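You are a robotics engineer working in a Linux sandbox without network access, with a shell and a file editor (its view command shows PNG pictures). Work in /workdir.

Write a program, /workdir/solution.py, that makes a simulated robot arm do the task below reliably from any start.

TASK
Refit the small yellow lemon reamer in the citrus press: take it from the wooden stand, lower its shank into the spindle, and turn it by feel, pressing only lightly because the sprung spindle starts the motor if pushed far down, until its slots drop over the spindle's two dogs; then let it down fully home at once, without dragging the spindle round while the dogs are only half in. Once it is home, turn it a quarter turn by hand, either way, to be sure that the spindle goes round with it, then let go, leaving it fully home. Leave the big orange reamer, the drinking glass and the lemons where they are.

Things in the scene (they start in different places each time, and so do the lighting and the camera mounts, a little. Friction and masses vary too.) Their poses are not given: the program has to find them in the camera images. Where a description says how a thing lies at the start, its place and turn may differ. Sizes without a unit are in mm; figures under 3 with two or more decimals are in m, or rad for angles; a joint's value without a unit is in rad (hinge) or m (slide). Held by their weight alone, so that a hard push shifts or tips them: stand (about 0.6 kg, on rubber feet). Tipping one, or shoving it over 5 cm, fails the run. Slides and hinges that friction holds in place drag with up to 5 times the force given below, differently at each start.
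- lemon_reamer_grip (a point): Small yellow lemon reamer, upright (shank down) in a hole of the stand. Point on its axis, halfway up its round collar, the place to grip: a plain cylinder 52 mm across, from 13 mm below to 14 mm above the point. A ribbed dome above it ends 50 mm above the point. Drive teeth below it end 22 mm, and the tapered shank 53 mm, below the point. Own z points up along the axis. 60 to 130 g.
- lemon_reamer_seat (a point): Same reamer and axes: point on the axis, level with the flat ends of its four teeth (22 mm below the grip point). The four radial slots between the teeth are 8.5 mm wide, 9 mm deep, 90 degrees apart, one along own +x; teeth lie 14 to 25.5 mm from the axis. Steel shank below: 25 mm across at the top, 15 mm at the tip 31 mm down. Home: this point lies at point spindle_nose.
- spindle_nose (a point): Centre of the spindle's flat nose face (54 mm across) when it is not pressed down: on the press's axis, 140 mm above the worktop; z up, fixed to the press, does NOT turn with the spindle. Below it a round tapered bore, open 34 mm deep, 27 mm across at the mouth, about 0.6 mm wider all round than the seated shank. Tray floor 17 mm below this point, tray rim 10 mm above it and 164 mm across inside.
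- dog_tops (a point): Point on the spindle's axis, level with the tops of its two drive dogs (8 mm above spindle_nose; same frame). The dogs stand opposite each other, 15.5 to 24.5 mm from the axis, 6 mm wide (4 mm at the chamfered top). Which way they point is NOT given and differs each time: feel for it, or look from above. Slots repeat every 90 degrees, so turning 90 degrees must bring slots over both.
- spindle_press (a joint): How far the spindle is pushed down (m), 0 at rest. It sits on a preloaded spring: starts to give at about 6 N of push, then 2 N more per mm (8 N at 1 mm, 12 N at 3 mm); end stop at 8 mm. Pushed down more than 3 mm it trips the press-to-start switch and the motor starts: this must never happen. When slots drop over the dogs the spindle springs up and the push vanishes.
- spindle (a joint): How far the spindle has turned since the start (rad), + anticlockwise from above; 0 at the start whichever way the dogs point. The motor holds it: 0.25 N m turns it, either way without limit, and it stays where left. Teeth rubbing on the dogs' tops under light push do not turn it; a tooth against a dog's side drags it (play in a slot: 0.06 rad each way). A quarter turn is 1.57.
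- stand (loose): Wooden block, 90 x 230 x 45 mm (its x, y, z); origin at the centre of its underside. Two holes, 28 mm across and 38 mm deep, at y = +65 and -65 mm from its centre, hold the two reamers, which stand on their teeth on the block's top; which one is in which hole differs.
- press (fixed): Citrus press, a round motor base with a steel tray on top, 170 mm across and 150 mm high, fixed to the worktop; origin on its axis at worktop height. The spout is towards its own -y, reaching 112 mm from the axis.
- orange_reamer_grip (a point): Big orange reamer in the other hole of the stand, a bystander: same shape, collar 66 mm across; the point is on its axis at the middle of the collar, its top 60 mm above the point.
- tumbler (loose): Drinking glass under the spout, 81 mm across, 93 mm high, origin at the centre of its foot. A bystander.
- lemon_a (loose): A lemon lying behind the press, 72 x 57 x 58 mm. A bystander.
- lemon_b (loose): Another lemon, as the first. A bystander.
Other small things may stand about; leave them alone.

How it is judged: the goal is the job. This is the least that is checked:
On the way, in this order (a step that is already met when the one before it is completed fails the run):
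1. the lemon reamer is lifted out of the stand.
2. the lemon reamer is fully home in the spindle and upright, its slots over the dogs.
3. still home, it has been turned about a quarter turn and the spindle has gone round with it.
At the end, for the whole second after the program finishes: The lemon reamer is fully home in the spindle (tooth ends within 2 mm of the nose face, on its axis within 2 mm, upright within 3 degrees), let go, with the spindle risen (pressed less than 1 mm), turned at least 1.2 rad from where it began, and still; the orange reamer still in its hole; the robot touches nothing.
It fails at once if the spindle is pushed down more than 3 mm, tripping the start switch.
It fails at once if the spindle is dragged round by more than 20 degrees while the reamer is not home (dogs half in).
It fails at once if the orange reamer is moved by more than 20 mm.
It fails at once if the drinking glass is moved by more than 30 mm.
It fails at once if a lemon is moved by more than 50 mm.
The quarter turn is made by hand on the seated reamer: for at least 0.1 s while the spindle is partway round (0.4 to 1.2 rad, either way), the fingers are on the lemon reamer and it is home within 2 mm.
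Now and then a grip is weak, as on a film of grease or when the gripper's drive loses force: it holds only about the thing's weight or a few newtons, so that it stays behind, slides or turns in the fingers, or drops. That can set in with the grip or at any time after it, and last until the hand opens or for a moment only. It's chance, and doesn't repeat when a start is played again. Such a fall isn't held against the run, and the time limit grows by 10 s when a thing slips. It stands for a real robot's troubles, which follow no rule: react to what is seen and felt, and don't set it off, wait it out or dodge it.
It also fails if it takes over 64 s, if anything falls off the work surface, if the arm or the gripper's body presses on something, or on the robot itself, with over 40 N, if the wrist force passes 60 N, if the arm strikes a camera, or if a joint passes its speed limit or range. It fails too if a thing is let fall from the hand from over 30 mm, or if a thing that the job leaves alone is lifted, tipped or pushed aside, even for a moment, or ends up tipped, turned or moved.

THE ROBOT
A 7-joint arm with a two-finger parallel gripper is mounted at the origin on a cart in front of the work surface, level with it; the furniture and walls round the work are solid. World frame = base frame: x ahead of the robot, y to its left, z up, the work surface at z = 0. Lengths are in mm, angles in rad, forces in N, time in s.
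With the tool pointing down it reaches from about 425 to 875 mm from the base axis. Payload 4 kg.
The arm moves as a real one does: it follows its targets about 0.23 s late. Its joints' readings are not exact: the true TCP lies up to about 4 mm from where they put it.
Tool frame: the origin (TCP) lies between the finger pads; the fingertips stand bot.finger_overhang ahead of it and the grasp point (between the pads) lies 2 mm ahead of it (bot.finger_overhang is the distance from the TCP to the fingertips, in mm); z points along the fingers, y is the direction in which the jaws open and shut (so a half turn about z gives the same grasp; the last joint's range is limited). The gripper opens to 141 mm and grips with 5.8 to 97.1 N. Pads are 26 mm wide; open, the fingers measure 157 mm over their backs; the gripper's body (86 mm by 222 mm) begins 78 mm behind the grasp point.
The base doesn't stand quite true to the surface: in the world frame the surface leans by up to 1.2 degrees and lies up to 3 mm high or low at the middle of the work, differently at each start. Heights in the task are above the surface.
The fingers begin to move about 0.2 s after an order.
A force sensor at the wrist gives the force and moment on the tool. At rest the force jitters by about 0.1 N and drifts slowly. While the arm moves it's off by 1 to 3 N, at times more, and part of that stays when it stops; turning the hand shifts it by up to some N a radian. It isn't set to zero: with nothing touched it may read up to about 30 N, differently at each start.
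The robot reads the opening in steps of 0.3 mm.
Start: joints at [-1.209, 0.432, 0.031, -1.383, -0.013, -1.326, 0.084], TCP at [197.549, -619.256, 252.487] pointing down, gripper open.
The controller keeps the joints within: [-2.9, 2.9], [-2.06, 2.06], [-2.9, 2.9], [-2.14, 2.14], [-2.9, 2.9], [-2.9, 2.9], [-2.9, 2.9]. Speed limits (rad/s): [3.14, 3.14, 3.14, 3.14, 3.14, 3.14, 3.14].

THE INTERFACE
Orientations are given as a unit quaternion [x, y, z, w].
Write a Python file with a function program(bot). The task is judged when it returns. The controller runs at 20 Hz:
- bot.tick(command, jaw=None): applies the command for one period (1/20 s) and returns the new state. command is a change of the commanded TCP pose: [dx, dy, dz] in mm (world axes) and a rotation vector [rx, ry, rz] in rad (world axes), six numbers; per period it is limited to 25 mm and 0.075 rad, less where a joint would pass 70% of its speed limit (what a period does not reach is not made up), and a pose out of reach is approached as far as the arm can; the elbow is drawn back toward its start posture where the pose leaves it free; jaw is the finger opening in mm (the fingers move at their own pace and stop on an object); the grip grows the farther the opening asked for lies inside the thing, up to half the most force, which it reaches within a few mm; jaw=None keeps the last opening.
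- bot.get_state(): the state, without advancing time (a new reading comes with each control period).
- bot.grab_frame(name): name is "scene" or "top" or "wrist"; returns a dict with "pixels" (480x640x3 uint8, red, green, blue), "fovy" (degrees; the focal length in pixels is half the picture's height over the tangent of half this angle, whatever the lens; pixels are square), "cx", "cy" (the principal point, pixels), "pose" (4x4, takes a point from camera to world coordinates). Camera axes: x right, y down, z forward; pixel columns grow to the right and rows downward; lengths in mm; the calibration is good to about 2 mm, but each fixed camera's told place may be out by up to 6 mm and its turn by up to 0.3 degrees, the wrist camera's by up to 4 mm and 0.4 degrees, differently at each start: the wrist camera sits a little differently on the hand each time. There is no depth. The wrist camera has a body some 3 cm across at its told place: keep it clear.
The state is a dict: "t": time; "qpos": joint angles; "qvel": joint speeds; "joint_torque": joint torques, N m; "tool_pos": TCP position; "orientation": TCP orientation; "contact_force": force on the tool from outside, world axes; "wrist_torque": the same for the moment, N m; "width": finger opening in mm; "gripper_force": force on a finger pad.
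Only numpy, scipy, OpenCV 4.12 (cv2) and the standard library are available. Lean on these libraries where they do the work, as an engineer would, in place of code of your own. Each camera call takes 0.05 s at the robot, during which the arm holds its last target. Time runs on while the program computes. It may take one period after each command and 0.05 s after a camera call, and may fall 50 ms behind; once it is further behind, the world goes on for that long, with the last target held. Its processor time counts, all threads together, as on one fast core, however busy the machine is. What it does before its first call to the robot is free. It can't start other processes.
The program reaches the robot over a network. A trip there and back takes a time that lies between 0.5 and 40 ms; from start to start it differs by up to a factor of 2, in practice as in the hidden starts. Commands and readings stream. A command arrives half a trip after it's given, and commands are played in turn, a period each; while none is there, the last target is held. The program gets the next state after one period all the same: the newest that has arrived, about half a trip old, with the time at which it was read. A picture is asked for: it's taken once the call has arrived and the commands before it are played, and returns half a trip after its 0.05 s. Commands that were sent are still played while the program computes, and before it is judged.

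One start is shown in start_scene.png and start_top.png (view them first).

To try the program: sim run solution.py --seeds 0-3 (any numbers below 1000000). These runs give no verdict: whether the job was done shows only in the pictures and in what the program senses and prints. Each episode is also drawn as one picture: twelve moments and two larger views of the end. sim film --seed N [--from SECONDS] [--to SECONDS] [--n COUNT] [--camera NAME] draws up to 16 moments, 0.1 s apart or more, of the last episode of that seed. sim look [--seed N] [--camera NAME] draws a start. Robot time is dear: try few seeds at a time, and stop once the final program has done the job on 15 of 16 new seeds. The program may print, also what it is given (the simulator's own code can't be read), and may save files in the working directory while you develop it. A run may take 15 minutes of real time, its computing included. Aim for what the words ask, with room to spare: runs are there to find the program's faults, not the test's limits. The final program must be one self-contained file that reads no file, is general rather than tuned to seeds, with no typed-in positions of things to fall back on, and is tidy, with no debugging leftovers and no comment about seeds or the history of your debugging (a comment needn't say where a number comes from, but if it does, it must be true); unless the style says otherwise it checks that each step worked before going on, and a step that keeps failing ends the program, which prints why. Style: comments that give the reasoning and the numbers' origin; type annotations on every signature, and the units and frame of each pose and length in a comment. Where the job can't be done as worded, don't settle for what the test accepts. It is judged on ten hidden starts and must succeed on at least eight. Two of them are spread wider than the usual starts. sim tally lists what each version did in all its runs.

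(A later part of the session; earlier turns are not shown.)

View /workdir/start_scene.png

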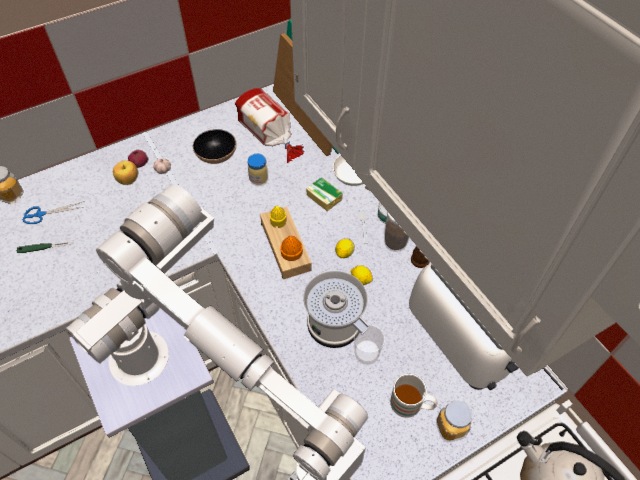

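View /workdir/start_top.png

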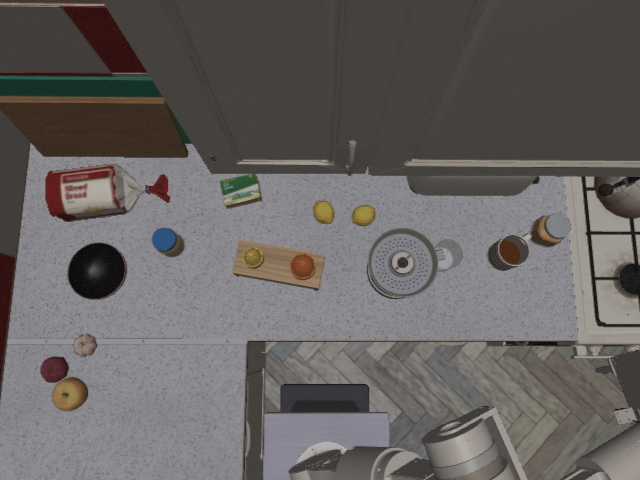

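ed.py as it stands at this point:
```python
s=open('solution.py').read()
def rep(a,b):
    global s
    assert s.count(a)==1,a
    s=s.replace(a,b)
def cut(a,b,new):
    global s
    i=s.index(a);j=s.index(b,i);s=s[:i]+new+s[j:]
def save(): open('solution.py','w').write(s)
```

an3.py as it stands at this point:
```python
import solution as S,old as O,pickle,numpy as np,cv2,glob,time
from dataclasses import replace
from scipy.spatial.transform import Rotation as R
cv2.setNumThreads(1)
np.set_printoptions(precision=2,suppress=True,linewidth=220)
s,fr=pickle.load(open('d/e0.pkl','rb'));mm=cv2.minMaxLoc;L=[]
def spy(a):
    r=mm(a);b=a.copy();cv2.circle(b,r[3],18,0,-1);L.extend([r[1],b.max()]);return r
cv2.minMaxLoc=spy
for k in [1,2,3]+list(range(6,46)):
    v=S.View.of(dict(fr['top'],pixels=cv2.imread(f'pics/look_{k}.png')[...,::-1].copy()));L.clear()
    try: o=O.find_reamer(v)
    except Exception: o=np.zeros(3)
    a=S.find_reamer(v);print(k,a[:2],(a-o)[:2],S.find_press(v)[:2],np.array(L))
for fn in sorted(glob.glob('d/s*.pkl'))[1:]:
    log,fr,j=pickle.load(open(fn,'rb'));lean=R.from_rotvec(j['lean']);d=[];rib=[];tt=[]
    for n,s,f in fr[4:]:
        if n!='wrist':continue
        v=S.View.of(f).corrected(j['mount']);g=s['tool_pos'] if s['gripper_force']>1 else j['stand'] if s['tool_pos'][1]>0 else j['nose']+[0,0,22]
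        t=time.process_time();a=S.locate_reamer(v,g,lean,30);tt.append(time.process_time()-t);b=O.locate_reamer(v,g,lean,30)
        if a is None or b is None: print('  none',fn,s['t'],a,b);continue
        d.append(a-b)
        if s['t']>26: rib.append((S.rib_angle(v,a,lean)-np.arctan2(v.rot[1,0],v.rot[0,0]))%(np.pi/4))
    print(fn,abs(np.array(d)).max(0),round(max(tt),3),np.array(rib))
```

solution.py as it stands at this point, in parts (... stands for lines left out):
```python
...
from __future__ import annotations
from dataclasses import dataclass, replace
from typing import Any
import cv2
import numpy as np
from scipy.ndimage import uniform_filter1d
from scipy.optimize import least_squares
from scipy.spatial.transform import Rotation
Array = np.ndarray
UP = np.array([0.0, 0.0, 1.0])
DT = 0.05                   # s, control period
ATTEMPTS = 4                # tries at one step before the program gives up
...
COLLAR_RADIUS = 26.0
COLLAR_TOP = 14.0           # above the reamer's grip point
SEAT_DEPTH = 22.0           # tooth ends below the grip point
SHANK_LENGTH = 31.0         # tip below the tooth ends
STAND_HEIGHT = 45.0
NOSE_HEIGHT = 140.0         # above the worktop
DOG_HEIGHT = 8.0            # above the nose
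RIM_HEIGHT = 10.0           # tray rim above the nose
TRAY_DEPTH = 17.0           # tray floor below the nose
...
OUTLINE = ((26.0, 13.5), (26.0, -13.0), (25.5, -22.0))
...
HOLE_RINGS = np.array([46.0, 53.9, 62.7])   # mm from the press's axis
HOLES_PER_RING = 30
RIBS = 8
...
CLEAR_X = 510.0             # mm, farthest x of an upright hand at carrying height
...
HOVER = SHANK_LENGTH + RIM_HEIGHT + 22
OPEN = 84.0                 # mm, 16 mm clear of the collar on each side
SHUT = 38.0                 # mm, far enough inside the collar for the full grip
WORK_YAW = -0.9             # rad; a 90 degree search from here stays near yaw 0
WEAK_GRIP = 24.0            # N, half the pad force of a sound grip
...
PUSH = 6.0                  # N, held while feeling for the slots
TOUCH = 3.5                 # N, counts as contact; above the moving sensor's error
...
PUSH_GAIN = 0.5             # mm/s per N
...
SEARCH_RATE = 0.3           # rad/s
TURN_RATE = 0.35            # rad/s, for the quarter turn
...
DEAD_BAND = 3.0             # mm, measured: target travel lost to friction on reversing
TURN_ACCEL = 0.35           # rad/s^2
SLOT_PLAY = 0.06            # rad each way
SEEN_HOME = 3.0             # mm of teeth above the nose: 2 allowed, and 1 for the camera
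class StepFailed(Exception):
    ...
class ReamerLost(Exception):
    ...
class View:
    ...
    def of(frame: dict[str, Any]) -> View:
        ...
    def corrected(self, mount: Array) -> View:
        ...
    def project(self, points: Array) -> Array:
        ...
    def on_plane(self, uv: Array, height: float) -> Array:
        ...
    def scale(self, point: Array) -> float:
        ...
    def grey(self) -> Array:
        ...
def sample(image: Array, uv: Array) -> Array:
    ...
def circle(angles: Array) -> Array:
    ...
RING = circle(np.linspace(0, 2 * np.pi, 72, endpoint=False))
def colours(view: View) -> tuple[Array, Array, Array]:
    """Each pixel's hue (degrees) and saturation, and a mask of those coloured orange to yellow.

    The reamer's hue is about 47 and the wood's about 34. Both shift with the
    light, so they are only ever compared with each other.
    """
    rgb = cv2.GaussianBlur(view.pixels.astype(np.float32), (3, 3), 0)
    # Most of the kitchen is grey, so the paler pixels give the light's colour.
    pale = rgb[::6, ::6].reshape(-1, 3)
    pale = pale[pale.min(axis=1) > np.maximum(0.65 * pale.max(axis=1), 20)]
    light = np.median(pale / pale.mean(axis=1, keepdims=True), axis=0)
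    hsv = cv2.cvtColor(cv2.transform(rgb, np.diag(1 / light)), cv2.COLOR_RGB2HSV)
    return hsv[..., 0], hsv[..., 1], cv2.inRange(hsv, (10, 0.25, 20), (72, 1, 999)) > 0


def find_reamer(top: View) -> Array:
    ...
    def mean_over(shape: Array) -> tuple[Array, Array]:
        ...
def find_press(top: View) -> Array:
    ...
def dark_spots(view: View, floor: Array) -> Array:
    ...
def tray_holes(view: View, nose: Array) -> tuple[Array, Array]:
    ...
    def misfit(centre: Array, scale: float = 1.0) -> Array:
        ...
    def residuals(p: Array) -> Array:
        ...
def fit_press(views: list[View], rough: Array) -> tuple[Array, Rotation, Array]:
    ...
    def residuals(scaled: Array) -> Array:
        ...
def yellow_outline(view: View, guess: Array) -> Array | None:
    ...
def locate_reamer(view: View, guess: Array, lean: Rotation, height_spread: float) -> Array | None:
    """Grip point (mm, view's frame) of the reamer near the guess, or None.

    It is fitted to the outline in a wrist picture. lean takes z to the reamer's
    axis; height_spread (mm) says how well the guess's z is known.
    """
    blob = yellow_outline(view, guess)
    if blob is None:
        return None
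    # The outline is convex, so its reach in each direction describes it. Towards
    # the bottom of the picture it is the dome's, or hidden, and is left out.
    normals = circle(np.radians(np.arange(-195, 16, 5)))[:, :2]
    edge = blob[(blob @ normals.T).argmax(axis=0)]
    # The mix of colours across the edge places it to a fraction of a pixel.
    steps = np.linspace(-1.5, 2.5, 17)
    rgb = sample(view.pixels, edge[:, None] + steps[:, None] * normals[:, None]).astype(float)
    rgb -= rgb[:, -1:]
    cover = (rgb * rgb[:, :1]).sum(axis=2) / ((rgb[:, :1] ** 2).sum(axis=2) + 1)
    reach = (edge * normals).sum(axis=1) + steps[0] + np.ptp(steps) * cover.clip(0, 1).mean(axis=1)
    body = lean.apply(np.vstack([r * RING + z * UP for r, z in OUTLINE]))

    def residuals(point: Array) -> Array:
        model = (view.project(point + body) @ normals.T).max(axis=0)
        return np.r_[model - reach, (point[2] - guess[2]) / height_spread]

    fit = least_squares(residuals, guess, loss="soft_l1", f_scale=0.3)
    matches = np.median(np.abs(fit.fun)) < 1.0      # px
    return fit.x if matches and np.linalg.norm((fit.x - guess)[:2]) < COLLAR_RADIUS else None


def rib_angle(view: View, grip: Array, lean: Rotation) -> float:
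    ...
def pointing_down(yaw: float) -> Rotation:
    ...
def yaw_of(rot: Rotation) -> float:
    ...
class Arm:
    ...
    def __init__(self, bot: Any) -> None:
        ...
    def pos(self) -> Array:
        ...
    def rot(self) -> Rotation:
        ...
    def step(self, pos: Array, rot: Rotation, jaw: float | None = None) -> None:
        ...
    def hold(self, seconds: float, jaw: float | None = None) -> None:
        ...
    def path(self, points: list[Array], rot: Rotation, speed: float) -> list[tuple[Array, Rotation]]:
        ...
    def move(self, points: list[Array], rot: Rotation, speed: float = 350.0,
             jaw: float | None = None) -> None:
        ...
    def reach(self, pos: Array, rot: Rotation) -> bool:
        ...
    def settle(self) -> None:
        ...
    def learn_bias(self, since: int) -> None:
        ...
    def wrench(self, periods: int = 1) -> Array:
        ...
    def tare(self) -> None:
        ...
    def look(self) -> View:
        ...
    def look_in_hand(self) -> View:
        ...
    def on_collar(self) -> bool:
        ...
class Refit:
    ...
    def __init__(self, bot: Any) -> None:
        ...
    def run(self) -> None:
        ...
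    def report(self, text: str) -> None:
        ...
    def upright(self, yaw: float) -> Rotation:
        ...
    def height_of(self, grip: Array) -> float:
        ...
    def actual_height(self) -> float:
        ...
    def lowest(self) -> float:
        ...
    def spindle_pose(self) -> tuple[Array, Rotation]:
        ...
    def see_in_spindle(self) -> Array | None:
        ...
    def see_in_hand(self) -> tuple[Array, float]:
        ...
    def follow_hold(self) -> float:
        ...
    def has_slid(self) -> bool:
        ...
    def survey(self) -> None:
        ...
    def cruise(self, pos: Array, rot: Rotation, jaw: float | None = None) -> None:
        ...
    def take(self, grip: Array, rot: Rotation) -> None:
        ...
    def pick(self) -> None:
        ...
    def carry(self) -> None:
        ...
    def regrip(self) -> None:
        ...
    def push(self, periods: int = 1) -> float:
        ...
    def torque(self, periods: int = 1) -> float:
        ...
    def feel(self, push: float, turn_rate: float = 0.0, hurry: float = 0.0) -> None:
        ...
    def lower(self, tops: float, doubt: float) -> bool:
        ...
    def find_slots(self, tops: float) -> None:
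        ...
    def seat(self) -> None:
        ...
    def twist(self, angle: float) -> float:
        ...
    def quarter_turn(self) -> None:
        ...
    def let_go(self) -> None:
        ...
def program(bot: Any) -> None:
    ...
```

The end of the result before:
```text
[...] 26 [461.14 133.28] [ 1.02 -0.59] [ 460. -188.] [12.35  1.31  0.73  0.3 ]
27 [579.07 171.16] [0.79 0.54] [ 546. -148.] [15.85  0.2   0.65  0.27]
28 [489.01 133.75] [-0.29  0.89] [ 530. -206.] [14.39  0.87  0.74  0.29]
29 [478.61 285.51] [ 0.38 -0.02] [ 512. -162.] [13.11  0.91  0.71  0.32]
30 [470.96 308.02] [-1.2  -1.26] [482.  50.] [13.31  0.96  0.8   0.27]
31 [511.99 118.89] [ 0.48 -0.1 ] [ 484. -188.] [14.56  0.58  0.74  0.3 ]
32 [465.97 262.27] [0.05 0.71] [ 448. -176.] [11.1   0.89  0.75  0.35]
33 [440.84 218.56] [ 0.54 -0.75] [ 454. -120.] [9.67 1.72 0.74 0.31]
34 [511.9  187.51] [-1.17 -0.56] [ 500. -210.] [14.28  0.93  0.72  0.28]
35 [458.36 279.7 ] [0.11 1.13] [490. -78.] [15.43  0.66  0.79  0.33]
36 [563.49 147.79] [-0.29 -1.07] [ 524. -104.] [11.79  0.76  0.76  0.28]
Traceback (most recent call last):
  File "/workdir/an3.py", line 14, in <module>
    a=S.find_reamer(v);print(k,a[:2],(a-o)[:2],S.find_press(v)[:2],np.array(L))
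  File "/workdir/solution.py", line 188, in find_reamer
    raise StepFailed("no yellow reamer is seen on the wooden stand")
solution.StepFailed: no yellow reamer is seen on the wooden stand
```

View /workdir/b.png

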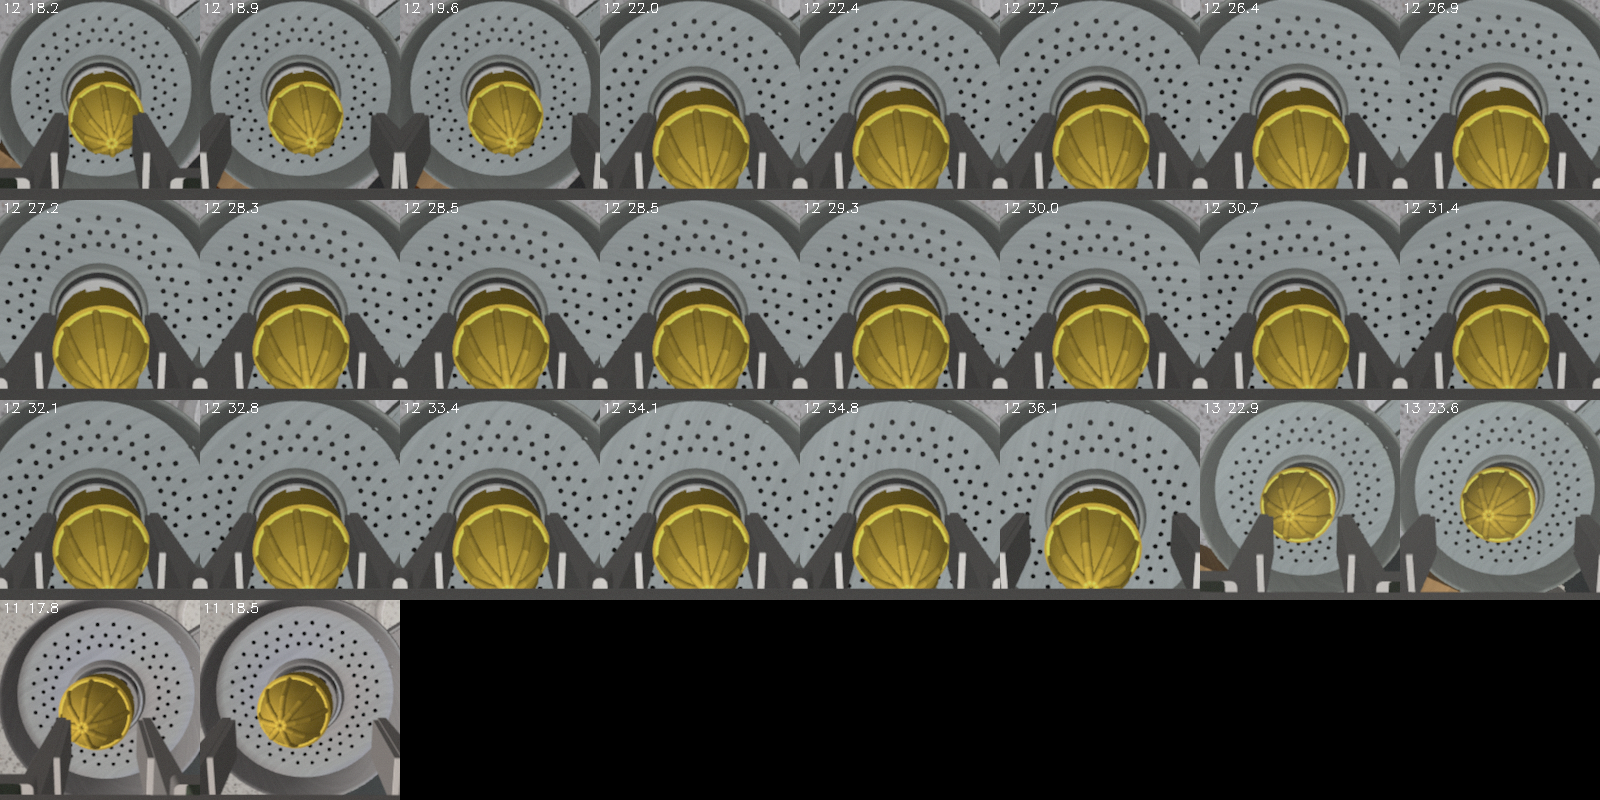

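```bash
cd /workdir; python3 -c "
import solution as S,pickle,numpy as np,cv2
s,fr=pickle.load(open('d/e0.pkl','rb'));o=[]
for k in (37,12,20):
  im=cv2.imread(f'pics/look_{k}.png');v=S.View.of(dict(fr['top'],pixels=im[...,::-1].copy()));h,sa,c=S.colours(v)
  g=lambda a:cv2.cvtColor(np.clip(a,0,255).astype(np.uint8),cv2.COLOR_GRAY2BGR)
  o.append(np.hstack([cv2.resize(x[230:340,170:350],None,fx=2.3,fy=2.3) for x in (im,g((h-15)*6),g(sa*400),g(c*255))]))
  r=sa[230:340,170:350];print(np.histogram(r,np.arange(0,.8,.05))[0])
cv2.imwrite('b.png',np.vstack(o))"
```

View /workdir/b.png

```text
[  750 15624   196   128  1217   733   140   229   267   232   277     7
     0     0     0]
[15655   406   421   111   138   160  1819   123   230   307   366    64
     0     0     0]
[14825   845   562    94   129   178  1775   138    77   100   317    61
   665    34     0]
```

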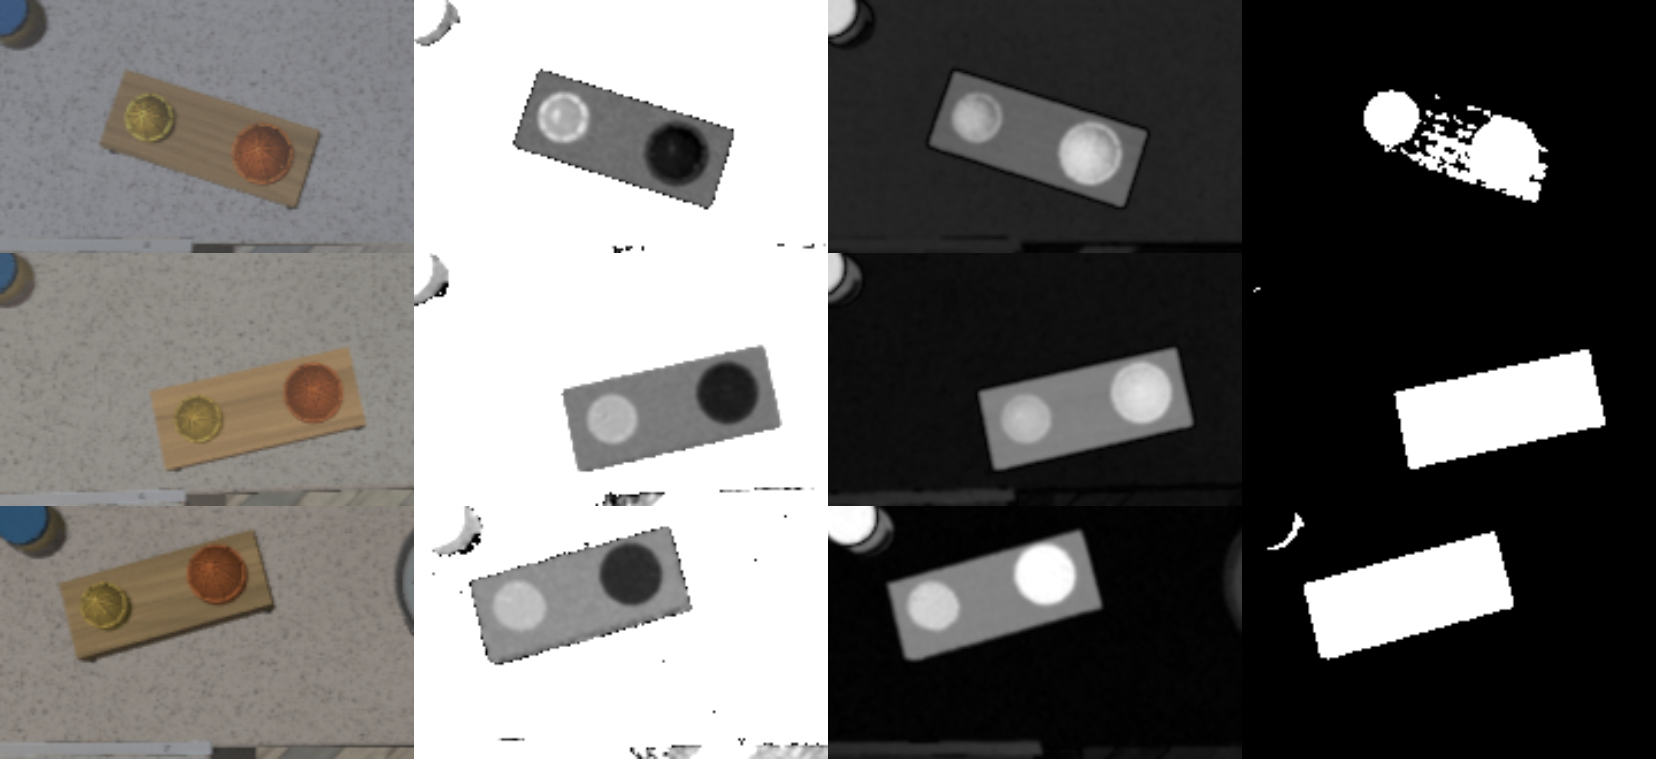

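```bash
cd /workdir; python3 - <<'E'
from ed import *
rep('''    return hsv[..., 0], hsv[..., 1], cv2.inRange(hsv, (10, 0.25, 20)''','''    # The worktop's saturation stays under 0.1; glare brings the wood's down to 0.2.
    return hsv[..., 0], hsv[..., 1], cv2.inRange(hsv, (10, 0.13, 20)''')
rep("np.abs(fit.fun)) < 1.0 ","np.abs(fit.fun)) < 1.5 ")
save()
E
OMP_NUM_THREADS=1 python3 an3.py | grep -v "None None" | cut -c1-90; cat solution.py
```

```text
1 [458.51 193.81] [-0.45  1.14] [ 472. -144.] [7.54 1.72 0.78 0.33]
2 [517.22  45.27] [ 0.25 -1.16] [ 552. -238.] [13.52  0.81  0.66  0.29]
3 [476.48  37.5 ] [0.02 0.23] [ 460. -258.] [14.89  0.66  0.76  0.36]
6 [443.18 311.95] [-0.08 -0.51] [522. -82.] [15.61  0.44  0.75  0.27]
7 [435.87 195.76] [ 1.32 -1.03] [ 512. -154.] [12.07  1.3   0.72  0.3 ]
8 [537.57 200.89] [0.19 0.88] [ 536. -176.] [16.26  0.41  0.69  0.32]
9 [481.25 222.24] [0.9  0.05] [ 526. -118.] [15.52  0.63  0.75  0.32]
10 [420.67 283.35] [-1.07  0.64] [466. -36.] [15.05  0.01  0.78  0.3 ]
11 [460.82 320.26] [1.07 0.08] [546. -64.] [17.55  0.34  0.72  0.36]
12 [425.81 213.1 ] [-0.68 -0.76] [ 510. -218.] [9.5  1.25 0.71 0.31]
13 [478.69 234.83] [0.22 0.06] [ 450. -182.] [14.51  0.44  0.66  0.27]
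14 [524.66 233.68] [ 0.28 -0.88] [510. -80.] [16.17  0.54  0.69  0.31]
15 [471.28 118.29] [-0.65 -1.32] [484. -80.] [14.1   0.83  0.78  0.29]
16 [453.55 150.8 ] [0.41 1.15] [ 530. -154.] [9.6  1.59 0.74 0.34]
17 [550.46 214.  ] [-0.71 -1.11] [ 542. -154.] [13.61  0.83  0.71  0.28]
18 [471.01 280.16] [-0.78 -0.78] [500. -96.] [13.13  1.14  0.74  0.35]
19 [418.33 205.36] [-1.09 -1.26] [ 474. -206.] [12.05  0.55  0.73  0.32]
20 [498.92 319.32] [0.22 0.72] [514. -82.] [7.76 2.29 0.75 0.34]
21 [481.32 179.18] [0.69 0.78] [ 512. -160.] [15.49  0.18  0.71  0.33]
22 [514.27 319.96] [1.   1.05] [522. -70.] [13.43  0.72  0.64  0.25]
23 [478.52 341.3 ] [1.05 0.14] [506. -84.] [16.73  0.28  0.73  0.32]
24 [460.78 340.5 ] [-0.95  0.18] [486. -92.] [11.99  1.09  0.71  0.35]
25 [471.18 178.95] [-0.03  0.69] [514. -46.] [10.61  1.49  0.68  0.27]
26 [461.14 133.28] [ 1.02 -0.59] [ 460. -188.] [12.36  1.4   0.73  0.3 ]
27 [579.07 171.16] [0.79 0.54] [ 546. -148.] [15.85  0.2   0.65  0.27]
28 [489.01 133.75] [-0.29  0.89] [ 530. -206.] [14.39  0.93  0.74  0.29]
29 [478.61 285.51] [ 0.38 -0.02] [ 512. -162.] [13.11  0.93  0.71  0.32]
30 [473.49 310.66] [1.33 1.38] [482.  50.] [13.33  1.03  0.8   0.27]
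31 [511.99 118.89] [ 0.48 -0.1 ] [ 484. -188.] [14.56  0.66  0.74  0.3 ]
32 [465.97 262.27] [0.05 0.71] [ 448. -176.] [11.1   0.96  0.75  0.35]
33 [440.84 218.56] [ 0.54 -0.75] [ 454. -120.] [9.67 1.69 0.74 0.31]
34 [511.9  187.51] [-1.17 -0.56] [ 500. -210.] [14.28  0.94  0.72  0.28]
35 [458.36 279.7 ] [0.11 1.13] [490. -78.] [15.43  0.73  0.79  0.33]
36 [563.49 147.79] [-0.29 -1.07] [ 524. -104.] [11.82  0.9   0.76  0.28]
37 [478.64 267.77] [-0.49 -1.6 ] [ 488. -176.] [12.16  0.79  0.73  0.31]
38 [471.14 201.71] [-1.02  0.78] [ 444. -222.] [12.12  1.03  0.69  0.37]
39 [471.15 194.12] [ 0.29 -0.41] [478. -40.] [11.67  1.47  0.78  0.31]
40 [493.92 253.07] [-0.33 -0.67] [ 538. -200.] [13.44  1.04  0.72  0.32]
41 [524.75 162.35] [ 0.97 -0.52] [ 526. -208.] [14.78  0.83  0.7   0.33]
42 [418.44 152.64] [-1.06  0.13] [ 494. -114.] [13.88  0.9   0.75  0.35]
43 [461.05 186.29] [ 0.28 -1.2 ] [482. -42.] [12.65  1.04  0.8   0.29]
44 [430.8  220.79] [-1.09 -1.17] [422. -72.] [12.89  1.01  0.76  0.3 ]
45 [473.56 267.59] [ 0.57 -0.83] [ 480. -170.] [13.77  0.41  0.74  0.34]
d/s1.pkl [0.2  0.13 0.7 ] 0.019 [0.69 0.69 0.7  0.69 0.69 0.69 0.71 0.74 0.74 0.73 0.73 0.
d/s10.pkl [0.07 0.13 0.75] 0.02 []
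d/s11.pkl [0.09 0.06 0.41] 0.019 []
d/s12.pkl [0.55 0.41 3.4 ] 0.011 [0.06 0.07 0.08 0.09 0.09 0.09 0.09 0.09 0.09 0.09 0.09 0
  none d/s13.pkl 22.95 [459.4  -86.09 168.93] None
  none d/s13.pkl 23.6417 [459.37 -86.08 168.89] None
d/s13.pkl [0.08 0.04 0.39] 0.014 []
d/s2.pkl [0.18 0.15 0.62] 0.011 [0.52 0.52 0.52 0.51 0.52 0.51 0.52 0.52 0.52]
d/s20.pkl [0.13 0.09 0.52] 0.01 [0.19 0.25 0.25 0.26 0.26 0.25 0.25 0.25 0.25 0.05 0.74 0.
d/s23.pkl [0.2  0.22 0.69] 0.01 [0.25 0.05 0.75 0.29 0.3  0.3  0.3  0.29 0.29 0.28 0.23 0.
d/s6.pkl [0.03 0.04 0.21] 0.019 []
d/s7.pkl [0.02 0.09 0.31] 0.013 []
d/s8.pkl [0.25 0.29 1.62] 0.02 []
d/s9.pkl [0.35 0.13 1.43] 0.019 []
"""Refit the lemon reamer in the citrus press.

1. The top camera finds the reamer and the press to about 10 mm.
2. The wrist camera views the tray's perforations at two hand angles. That
   gives the spindle's place and lean, and the error of the camera's mount.
3. The reamer is gripped by its collar and carried over the spindle.
4. With the push held below the spindle's preload it is lowered on to the dogs,
   turned until the push vanishes, and let down home.
5. It is given a quarter turn, measured on its ribs because it can slip in the
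   fingers, and let go.

Units: mm, rad, s, N, N m. Positions and rotations are in the world (base) frame
unless a comment names another. A "yaw" is the hand's turn about the vertical,
0 with the tool's x along the world's x. Image coordinates are (column, row), px.
"""
from __future__ import annotations

from dataclasses import dataclass, replace
from typing import Any

import cv2
import numpy as np
from scipy.ndimage import uniform_filter1d
from scipy.optimize import least_squares
from scipy.spatial.transform import Rotation

Array = np.ndarray

UP = np.array([0.0, 0.0, 1.0])
DT = 0.05                   # s, control period
ATTEMPTS = 4                # tries at one step before the program gives up

# Sizes from the task description, mm.
COLLAR_RADIUS = 26.0
COLLAR_TOP = 14.0           # above the reamer's grip point
SEAT_DEPTH = 22.0           # tooth ends below the grip point
SHANK_LENGTH = 31.0         # tip below the tooth ends
STAND_HEIGHT = 45.0
NOSE_HEIGHT = 140.0         # above the worktop
DOG_HEIGHT = 8.0            # above the nose
RIM_HEIGHT = 10.0           # tray rim above the nose
TRAY_DEPTH = 17.0           # tray floor below the nose
# The circles that make the reamer's outline below its dome: (radius, height
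# above the grip point), mm.
OUTLINE = ((26.0, 13.5), (26.0, -13.0), (25.5, -22.0))

# Measured in wrist pictures: the tray floor has three rings of 30 holes, the
# middle ring staggered by half a step, and the dome has eight ribs.
HOLE_RINGS = np.array([46.0, 53.9, 62.7])   # mm from the press's axis
HOLES_PER_RING = 30
RIBS = 8

# Triangulated from the fixed cameras: the wall cupboard's handle comes out to
# x = 595 at wrist height, and the wrist reaches up to 65 mm ahead of the TCP.
CLEAR_X = 510.0             # mm, farthest x of an upright hand at carrying height
# Teeth above the nose when carried, mm. The shank clears the rim even if the
# reamer slides down most of its collar's length.
HOVER = SHANK_LENGTH + RIM_HEIGHT + 22

OPEN = 84.0                 # mm, 16 mm clear of the collar on each side
SHUT = 38.0                 # mm, far enough inside the collar for the full grip
WORK_YAW = -0.9             # rad; a 90 degree search from here stays near yaw 0
WEAK_GRIP = 24.0            # N, half the pad force of a sound grip

# The spindle starts to give at 6 N and trips at 12 N. Riding just on its spring
# keeps the teeth in touch while the arm wanders up and down.
PUSH = 6.0                  # N, held while feeling for the slots
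TOUCH = 3.5                 # N, counts as contact; above the moving sensor's error
# Contact stiffness was measured at 5 N/mm, so this closes the loop at 2.5 rad/s,
# which the arm's 0.23 s lag allows.
PUSH_GAIN = 0.5             # mm/s per N
# At this rate the arm's lag carries the hand about 0.08 rad past the place where
# the dogs slip in, which is the middle of the slot.
SEARCH_RATE = 0.3           # rad/s
TURN_RATE = 0.35            # rad/s, for the quarter turn
# When the hand starts or stops turning, friction holds one joint longer than
# another and the hand sags or rises, so the rate changes slowly enough for the
# push control to follow.
DEAD_BAND = 3.0             # mm, measured: target travel lost to friction on reversing
TURN_ACCEL = 0.35           # rad/s^2
SLOT_PLAY = 0.06            # rad each way
SEEN_HOME = 3.0             # mm of teeth above the nose: 2 allowed, and 1 for the camera


class StepFailed(Exception):
    """A step did not work and cannot be put right."""


class ReamerLost(Exception):
    """The reamer is not where the hand should have it; it must be found and taken again."""


# ---------------------------------------------------------------- seeing

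@dataclass
class View:
    """A picture and the pinhole camera that took it. Its frame, called the world
    below, is the tool frame in a view from Arm.look_in_hand."""

    pixels: Array       # RGB
    focal: float        # px
    centre: Array       # px, principal point
    pos: Array          # mm, world
    rot: Array          # 3x3, camera to world

    @staticmethod
    def of(frame: dict[str, Any]) -> View:
        pose = np.asarray(frame["pose"])
        focal = frame["pixels"].shape[0] / 2 / np.tan(np.radians(frame["fovy"]) / 2)
        centre = np.array([frame["cx"], frame["cy"]])
        return View(frame["pixels"], focal, centre, pose[:3, 3], pose[:3, :3])

    def corrected(self, mount: Array) -> View:
        """Apply a mount error: shift (mm) and rotation vector (rad), camera frame."""
        return replace(self, pos=self.pos + self.rot @ mount[:3],
                       rot=self.rot @ Rotation.from_rotvec(mount[3:]).as_matrix())

    def project(self, points: Array) -> Array:
        """World points (mm) to pixels."""
        local = (points - self.pos) @ self.rot
        return self.centre + self.focal * local[..., :2] / local[..., 2:]

    def on_plane(self, uv: Array, height: float) -> Array:
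        """Pixels to world points (mm) on the plane z = height."""
        rays = (uv - self.centre) / self.focal @ self.rot[:, :2].T + self.rot[:, 2]
        return self.pos + rays * (height - self.pos[2]) / rays[..., 2:]

    def scale(self, point: Array) -> float:
        """Pixels per mm at a world point."""
        return self.focal / np.linalg.norm(point - self.pos)

    def grey(self) -> Array:
        return cv2.cvtColor(self.pixels, cv2.COLOR_RGB2GRAY).astype(np.float32)


def sample(image: Array, uv: Array) -> Array:
    """The image interpolated at a 2-D array of pixel positions."""
    return cv2.remap(image, uv.astype(np.float32), None, cv2.INTER_LINEAR,
                     borderMode=cv2.BORDER_REPLICATE)


def circle(angles: Array) -> Array:
    """Unit vectors in the xy plane at the given angles (rad)."""
    return np.stack([np.cos(angles), np.sin(angles), np.zeros_like(angles)], axis=-1)


RING = circle(np.linspace(0, 2 * np.pi, 72, endpoint=False))


def colours(view: View) -> tuple[Array, Array, Array]:
    """Each pixel's hue (degrees) and saturation, and a mask of those coloured orange to yellow.

    The reamer's hue is about 47 and the wood's about 34. Both shift with the
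    light, so they are only ever compared with each other.
    """
    rgb = cv2.GaussianBlur(view.pixels.astype(np.float32), (3, 3), 0)
    # Most of the kitchen is grey, so the paler pixels give the light's colour.
    pale = rgb[::6, ::6].reshape(-1, 3)
    pale = pale[pale.min(axis=1) > np.maximum(0.65 * pale.max(axis=1), 20)]
    light = np.median(pale / pale.mean(axis=1, keepdims=True), axis=0)
    hsv = cv2.cvtColor(cv2.transform(rgb, np.diag(1 / light)), cv2.COLOR_RGB2HSV)
    # The worktop's saturation stays under 0.1; glare brings the wood's down to 0.2.
    return hsv[..., 0], hsv[..., 1], cv2.inRange(hsv, (10, 0.13, 20), (72, 1, 999)) > 0


def find_reamer(top: View) -> Array:
    """Rough grip point (mm, world): a yellow disc that, unlike a lemon, has wood all round it."""
    hue, _, coloured = colours(top)
    level = STAND_HEIGHT + SEAT_DEPTH
    scale = top.scale(top.on_plane(top.centre, level))
    # Only patches about as large as the stand's top, 90 x 230 mm, count; fruit is smaller.
    _, labels, stats, _ = cv2.connectedComponentsWithStats(coloured.astype(np.uint8))
    coloured &= (stats[:, cv2.CC_STAT_AREA] > 0.6 * 90 * 230 * scale ** 2)[labels]
    radius = np.hypot(*np.mgrid[-25:26, -25:26]) / scale    # mm from a kernel's centre

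    def mean_over(shape: Array) -> tuple[Array, Array]:
        """With the shape on each pixel: its coloured share, and that share's mean hue."""
        share = cv2.filter2D(coloured.astype(np.float32), -1, shape / shape.sum())
        # The clip makes the orange reamer count as wood.
        total = cv2.filter2D(hue.clip(30, 55) * coloured, -1, shape / shape.sum())
        return share, total / np.maximum(share, 0.01)

    # The ring (mm) lies between the collar and the stand's edges.
    disc_share, disc_hue = mean_over(radius < COLLAR_RADIUS)
    ring_share, ring_hue = mean_over((radius > 30) & (radius < 40))
    score = (disc_hue - ring_hue) * (disc_share > 0.8) * (ring_share > 0.8)
    _, peak, _, uv = cv2.minMaxLoc(score)
    if peak < 4:        # degrees
        raise StepFailed("no yellow reamer is seen on the wooden stand")
    return top.on_plane(np.array(uv), level)


def find_press(top: View) -> Array:
    """Rough spindle nose (mm, world): the common centre of the rim's and the spindle's edges."""
    cell = 2.0      # mm per cell of a plan view of all that the arm reaches ahead of it
    x, y = np.meshgrid(np.arange(250, 900, cell), np.arange(-700, 700, cell))
    grid = np.dstack([x, y, np.full_like(x, NOSE_HEIGHT + RIM_HEIGHT)])
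    plan = cv2.GaussianBlur(np.log(sample(top.grey(), top.project(grid)) + 10), (0, 0), 1)
    gx, gy = cv2.Sobel(plan, cv2.CV_32F, 1, 0), cv2.Sobel(plan, cv2.CV_32F, 0, 1)
    power = gx * gx + gy * gy + 0.15 ** 2       # the constant mutes pixel noise
    u, v = np.meshgrid(*2 * [np.arange(-44, 45) * cell])
    radius, angle = np.hypot(u, v), np.arctan2(v, u)
    rim, spindle = (radius > 83) & (radius < 88), (radius > 8) & (radius < 34)
    bands = (rim / rim.sum() + spindle / spindle.sum()) / 2
    # Mean cosine of twice the angle between gradient and radius: 1 for concentric
    # circles, whichever side of them the light makes brighter.
    score = (cv2.filter2D((gx * gx - gy * gy) / power, -1, bands * np.cos(2 * angle))
             + cv2.filter2D(2 * gx * gy / power, -1, bands * np.sin(2 * angle)))
    # Steel is about as bright as the worktop, which rules out the black pan.
    score[cv2.blur(plan, (50, 50)) < np.median(plan) - 0.5] = 0
    _, peak, _, (col, row) = cv2.minMaxLoc(score)
    if peak < 0.4:
        raise StepFailed("the press is not seen")
    return grid[row, col] - RIM_HEIGHT * UP


def dark_spots(view: View, floor: Array) -> Array:
    """Centres (px) of the small dark spots within 80 mm of a world point."""
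    grey = view.grey()
    steel = cv2.morphologyEx(cv2.GaussianBlur(grey, (0, 0), 0.7), cv2.MORPH_CLOSE, np.ones((9, 9)))
    dark = 0.75 - grey / np.maximum(steel, 1)
    region = np.zeros(grey.shape, np.uint8)
    cv2.fillConvexPoly(region, view.project(floor + 80 * RING).astype(np.int32), 1)
    count, labels, stats, _ = cv2.connectedComponentsWithStats((dark > 0) * region)
    rows, cols = np.nonzero(labels)
    mass, u, v = (np.bincount(labels[rows, cols], dark[rows, cols] * w, count)
                  for w in (1, cols, rows))
    extent = stats[:, [cv2.CC_STAT_WIDTH, cv2.CC_STAT_HEIGHT]].max(axis=1)
    keep = (mass > 0.6) & (extent < 9) & (stats[:, cv2.CC_STAT_AREA] > 4)   # holes are 5 px across
< truncated lines 287-596 >
...ld)."""
        return float((grip - self.nose) @ self.axis - SEAT_DEPTH)

    def actual_height(self) -> float:
        """Height (mm) of the held reamer, by the arm's reading."""
        return self.height_of(self.arm.pos + self.arm.rot.apply(self.held))

    def lowest(self) -> float:
        """Height (mm) at which the fingertips are 1 mm above the nose."""
        return self.arm.bot.finger_overhang + 1 - SEAT_DEPTH - self.held[2]

    def spindle_pose(self) -> tuple[Array, Rotation]:
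        """TCP pose (mm, world) for the commanded height, yaw and shift."""
        # Near the cupboard the hand comes in leaning back about the nose, which
        # keeps the wrist, 430 mm up, off the handle. It is upright again well
        # above the dogs, and by then the wrist is below the handle.
        back = max(self.nose[0] - CLEAR_X, 0) / 430 * np.interp(self.height, [14, HOVER], [0, 1])
        tilt = Rotation.from_rotvec([0, -back, 0])
        rot = tilt * self.upright(self.yaw)
        grip = self.nose + self.shift + (self.height + SEAT_DEPTH) * tilt.apply(self.axis)
        return grip - rot.apply(self.held), rot

    def see_in_spindle(self) -> Array | None:
        """Grip point (mm, world) of the reamer if it is seen standing in the spindle."""
        grip = locate_reamer(self.arm.look(), self.nose + SEAT_DEPTH * self.axis, self.lean, 30)
        if grip is None or abs(self.height_of(grip)) > 2 * DOG_HEIGHT:
            return None
        # The bore's mouth leaves the shank's tip 6 mm of room all round.
        return grip if np.linalg.norm(np.cross(grip - self.nose, self.axis)) < 6 else None

    def see_in_hand(self) -> tuple[Array, float]:
        """The held reamer's grip point (mm, tool frame) and rib heading in the hand (rad)."""
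        if not self.arm.on_collar():
            raise ReamerLost("the reamer is not in the fingers")
        view, lean = self.arm.look_in_hand(), pointing_down(0)
        grip = locate_reamer(view, self.held, lean, 30)
        if grip is None:    # the fingers feel it, so a poor picture is no reason to let go
            self.report("the held reamer's outline is unclear")
            grip = self.held
        return grip, rib_angle(view, grip, lean)

    def follow_hold(self) -> float:
        """Follow the reamer if it has slid in the fingers; returns its rib heading (rad)."""
        grip, ribs = self.see_in_hand()
        if np.linalg.norm(grip - self.held) > 1.5:      # mm; less is the fit's scatter
            self.height -= grip[2] - self.held[2]       # so that the hand stays where it is
            self.held = grip
        return ribs

    def has_slid(self) -> bool:
        """Whether the reamer has moved over 2.5 mm in the fingers since they closed."""
        return bool(np.linalg.norm(self.held - self.first_held) > 2.5)

    # Fetching the reamer

    def survey(self) -> None:
        """Measure the press, the camera's mount and the force sensor's offset."""
        arm = self.arm
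        # 65 mm above the nose the fingertips clear the rim by 40 mm.
        spot = np.minimum(self.nose + 65 * UP, [CLEAR_X, np.inf, np.inf])
        arm.move([spot], pointing_down(-1))
        views, since = [arm.look()], len(arm.readings) - 5
        arm.move([spot], pointing_down(1))
        views.append(arm.look())
        arm.learn_bias(since)
        self.nose, self.lean, arm.mount = fit_press(views, self.nose)
        self.axis = self.lean.apply(UP)
        # The stand is on the same worktop, which fixes the reamer's height.
        self.in_stand += (STAND_HEIGHT - NOSE_HEIGHT - self.height_of(self.in_stand)) * self.axis
        self.report(f"spindle nose found at {self.nose.round(1)} mm")

    def cruise(self, pos: Array, rot: Rotation, jaw: float | None = None) -> None:
        """Go to a TCP pose (mm, world) at carrying height, keeping back from the cupboard."""
        level = self.nose[2] + HOVER + SEAT_DEPTH
        corners = [np.array([min(p[0], CLEAR_X), p[1], level]) for p in (self.arm.target_pos, pos)]
        if np.linalg.norm((pos - self.arm.target_pos)[:2]) < 10:     # mm: straight up or down
            corners = []
        self.arm.move([*corners, pos], rot, jaw=jaw)

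    def take(self, grip: Array, rot: Rotation) -> None:
        """Bring the open hand round a grip point (mm, world) and close it on the collar."""
        # 1 mm high, which leaves the fingertips 9 mm above the stand or the nose.
        if not self.arm.reach(grip + self.axis, rot):
            raise ReamerLost("the fingers met something on the way to the collar")
        self.arm.tare()
        self.arm.hold(0.6, SHUT)
        self.held = np.zeros(3)
        self.held = self.first_held = self.see_in_hand()[0]

    def pick(self) -> None:
        """Grip the collar and lift the shank clear of the stand."""
        arm, rot = self.arm, self.upright(WORK_YAW)
        above = self.in_stand + 85 * self.axis      # fingertips 20 mm above the dome
        grip = None
        if np.linalg.norm(self.in_stand - arm.pos) < 2 * SHANK_LENGTH:  # after a failed lift
            grip = locate_reamer(arm.look(), self.in_stand, self.lean, 2)
        if grip is None:
            self.cruise(above, rot, OPEN)
            grip = locate_reamer(arm.look(), self.in_stand, self.lean, 2)
        if grip is None:
            raise StepFailed("the reamer is not seen upright in the stand or the spindle")
        self.in_stand[:2] = grip[:2]
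        self.take(grip, rot)
        arm.move([grip + (SHANK_LENGTH + 10) * self.axis], rot, speed=100)
        self.follow_hold()
        if self.has_slid() or arm.state["gripper_force"] < WEAK_GRIP:
            arm.reach(grip - rot.apply(self.held) + 2 * self.axis, rot)
            raise ReamerLost("the grip is weak, so the reamer was put back")
        self.report("lifted out of the stand")

    def carry(self) -> None:
        """Bring the shank over the bore."""
        self.height, self.yaw, self.shift = HOVER, WORK_YAW, np.zeros(3)
        self.cruise(*self.spindle_pose())
        self.arm.tare()
        self.follow_hold()

    def regrip(self) -> None:
        """Open the hand, leaving the reamer in the spindle, and take a fresh hold."""
        arm = self.arm
        self.report("taking a fresh hold of the reamer in the spindle")
        arm.hold(0.6, OPEN)
        grip = self.see_in_spindle()
        if grip is None:
            raise ReamerLost("the reamer did not stay in the spindle")
        self.take(grip, self.upright(self.yaw))
        self.height = self.height_of(arm.target_pos + arm.target_rot.apply(self.held))
        self.shift = np.zeros(3)

    # Working by feel

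    def push(self, periods: int = 1) -> float:
        """Push on the spindle (N) over the last periods."""
        return float(self.arm.wrench(periods)[:3] @ self.axis)

    def torque(self, periods: int = 1) -> float:
        """Moment on the hand about the press's axis (N m) over the last periods."""
        return float(self.arm.wrench(periods)[3:] @ self.axis)

    def feel(self, push: float, turn_rate: float = 0.0, hurry: float = 0.0) -> None:
        """One period of holding a push (N) and yielding sideways, while turning
        (rad/s) and going down faster by hurry (mm/s)."""
        felt = self.push()
        # Pressing the spindle in, or pulling on the dogs, is corrected much faster.
        excess = felt - np.clip(felt, -1, PUSH + 1)
        self.height += (PUSH_GAIN * (felt - push + 3 * excess) - hurry) * DT
        if felt > PUSH + 1.5:
            self.height = max(self.height, self.actual_height())    # drop the target's lead
        # A reamer that slides in the fingers must not lead their tips on to the nose.
        self.height = max(self.height, self.lowest())
        side = self.arm.wrench(2)[:3] - self.push(2) * self.axis
        size = np.linalg.norm(side)
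        if size > 1.5:      # N; less may be the sensor's error. Yield 1 mm/s per N, up to 5 mm.
            self.shift = np.clip(self.shift + side * (1 - 1.5 / size) * DT, -5, 5)
        self.yaw += turn_rate * DT
        self.arm.step(*self.spindle_pose())

    def lower(self, tops: float, doubt: float) -> bool:
        """Go down until the push builds up; False if it never does.

        tops is the height of the dogs' tops, known to within doubt (mm). The
        hand creeps where it may meet them, and again where it may meet the nose.
        """
        for period in range(round(12 / DT)):
            if period % 8 == 7:
                self.follow_hold()
            passed = self.actual_height() < tops - 2 * doubt
            room = self.height - (0 if passed else tops) - doubt
            hurry = np.clip(4 * room, 0, 35) if self.push() < TOUCH - 1 else 0.0
            # Turn away from a dog's side; under 0.1 N m may be the sensor's error.
            rubbing = self.torque(2) - np.clip(self.torque(2), -0.1, 0.1)
            self.feel(PUSH, np.clip(0.4 * rubbing, -0.06, 0.06), hurry)
            # Deep in the bore, friction alone can reach TOUCH.
            if min(self.push(), self.push(3)) > (PUSH - 1 if passed else TOUCH):
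                return True
            if self.height <= self.lowest():
                break
        return False

    def find_slots(self, tops: float) -> None:
        """Turn on the dogs' tops, at that height (mm), until the dogs slip into the slots."""
        # Slots repeat every 90 degrees, so one sweep from WORK_YAW to its opposite
        # passes them. If it has not, the next sweep goes back.
        if self.sweep * self.yaw >= abs(WORK_YAW):
            self.sweep = -self.sweep
        sense, rate, rubbing = self.sweep, 0.0, self.torque(3)
        self.height += DEAD_BAND / 4    # less than in twist, as the push must not be lost
        while sense * self.yaw < abs(WORK_YAW):
            rate = min(rate + TURN_ACCEL * DT, SEARCH_RATE)
            self.feel(PUSH, sense * rate)
            if sense * (rubbing - self.torque(2)) > 0.18:   # N m; the spindle turns from 0.25
                self.yaw = yaw_of(self.arm.rot) - sense * SLOT_PLAY     # off the dog's side
                return
            if self.push(2) < PUSH / 3 or self.actual_height() < tops - 3:
                self.height = min(self.height, tops - 0.5)      # start down at once
                return
            rubbing += 0.05 * (self.torque() - rubbing)     # follows slow changes only

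    def seat(self) -> None:
        """Lower the shank into the bore, find the slots by feel and let the reamer down home."""
        tops, doubt = DOG_HEIGHT, 2.0       # mm, as good as the camera until they are felt
        home = 0.7                          # mm; under the push, heights read about 1 mm low
        for _ in range(3 * ATTEMPTS):
            touched = self.lower(tops, doubt)
            self.follow_hold()
            height = self.actual_height()
            if height > 1.5 * DOG_HEIGHT:
                self.report(f"the shank has caught (height {height:.1f} mm); turning it free")
                self.find_slots(height)
            elif not touched or self.has_slid():
                self.regrip()
            elif height < home:
                self.report(f"home (height {height:.1f} mm)")
                return
            elif height < DOG_HEIGHT / 2:
                # Held askew with the dogs half in. Let go, it falls home, and
                # whatever height is left then is the camera's error.
                self.regrip()
                home = SEEN_HOME
            else:
                self.report(f"on the dogs' tops (height {height:.1f} mm); feeling for the slots")
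                tops, doubt = height, 0.8
                self.find_slots(tops)
        raise StepFailed("the slots do not drop over the dogs")

    def twist(self, angle: float) -> float:
        """Turn the seated reamer by an angle (rad), stopping early if it slips in the
        fingers. Returns that slip (rad)."""
        sense, spacing = np.sign(angle), 2 * np.pi / RIBS
        start, ribs, home = self.yaw, self.follow_hold(), self.actual_height()
        rate, slip, left = 0.0, 0.0, abs(angle)
        self.height += DEAD_BAND / 2    # frees the joints from the way down, so the hand sags less
        while left > 0.02 and abs(slip) < 0.15 and not self.has_slid():
            # A look every 0.6 s: the ribs cannot move half their spacing unseen.
            for _ in range(12):
                rate = min(rate + TURN_ACCEL * DT, TURN_RATE, np.sqrt(2 * TURN_ACCEL * max(left, 0)))
                if self.push() < PUSH / 3:
                    self.height = min(self.height, home)    # never lift it off the nose
                self.feel((TOUCH + PUSH) / 2, sense * rate)
                left -= rate * DT
                self.resistance.append(-sense * self.torque())
            ribs, before = self.follow_hold(), ribs
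            slip += (before - ribs + spacing / 2) % spacing - spacing / 2
            left = sense * (angle - (self.yaw - start - slip))
        self.turned += yaw_of(self.arm.rot) - start - slip
        return slip

    def quarter_turn(self) -> None:
        """Turn the seated reamer a quarter round, and feel that the spindle comes along."""
        sense = np.sign(self.turned) if abs(self.turned) > 0.1 else (-1 if self.yaw > 0 else 1)
        goal = sense * (np.pi / 2 + SLOT_PLAY)
        for _ in range(2 * ATTEMPTS):
            slip = self.twist(goal - self.turned)
            if abs(goal - self.turned) < 0.1:
                break
            self.yaw -= slip        # win back the last joint's travel
            goal += sense * SLOT_PLAY       # the play must be taken up again
            self.regrip()
            self.seat()
        else:
            raise StepFailed("the reamer keeps turning in the fingers")
        torque = np.percentile(self.resistance, 75)     # leaves out slot play and slips
        if torque < 0.125:          # N m, half of the least that turns the spindle
            raise StepFailed("the spindle does not go round with the reamer")
        self.report(f"turned {self.turned:.2f} rad against {torque:.2f} N m")

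    def let_go(self) -> None:
        """Take the load off the dogs, open the hand, see that the reamer stays home, and leave."""
        back = np.sign(self.torque(3)) * SLOT_PLAY / 2
        for _ in range(12):
            self.feel(TOUCH, back / (12 * DT))
        self.arm.hold(0.6, OPEN)
        grip = self.see_in_spindle()
        if grip is None or self.height_of(grip) > SEEN_HOME:
            raise ReamerLost("the reamer did not stay home")
        self.height = HOVER
        pos, rot = self.spindle_pose()
        self.arm.move([pos], rot, speed=100)
        self.report(f"done: let go, and seen home (height {self.height_of(grip):.1f} mm)")


def program(bot: Any) -> None:
    cv2.setNumThreads(1)    # the processor time of all threads counts
    try:
        Refit(bot).run()
    except StepFailed as failure:
        print(f"Stopped: {failure}")
```

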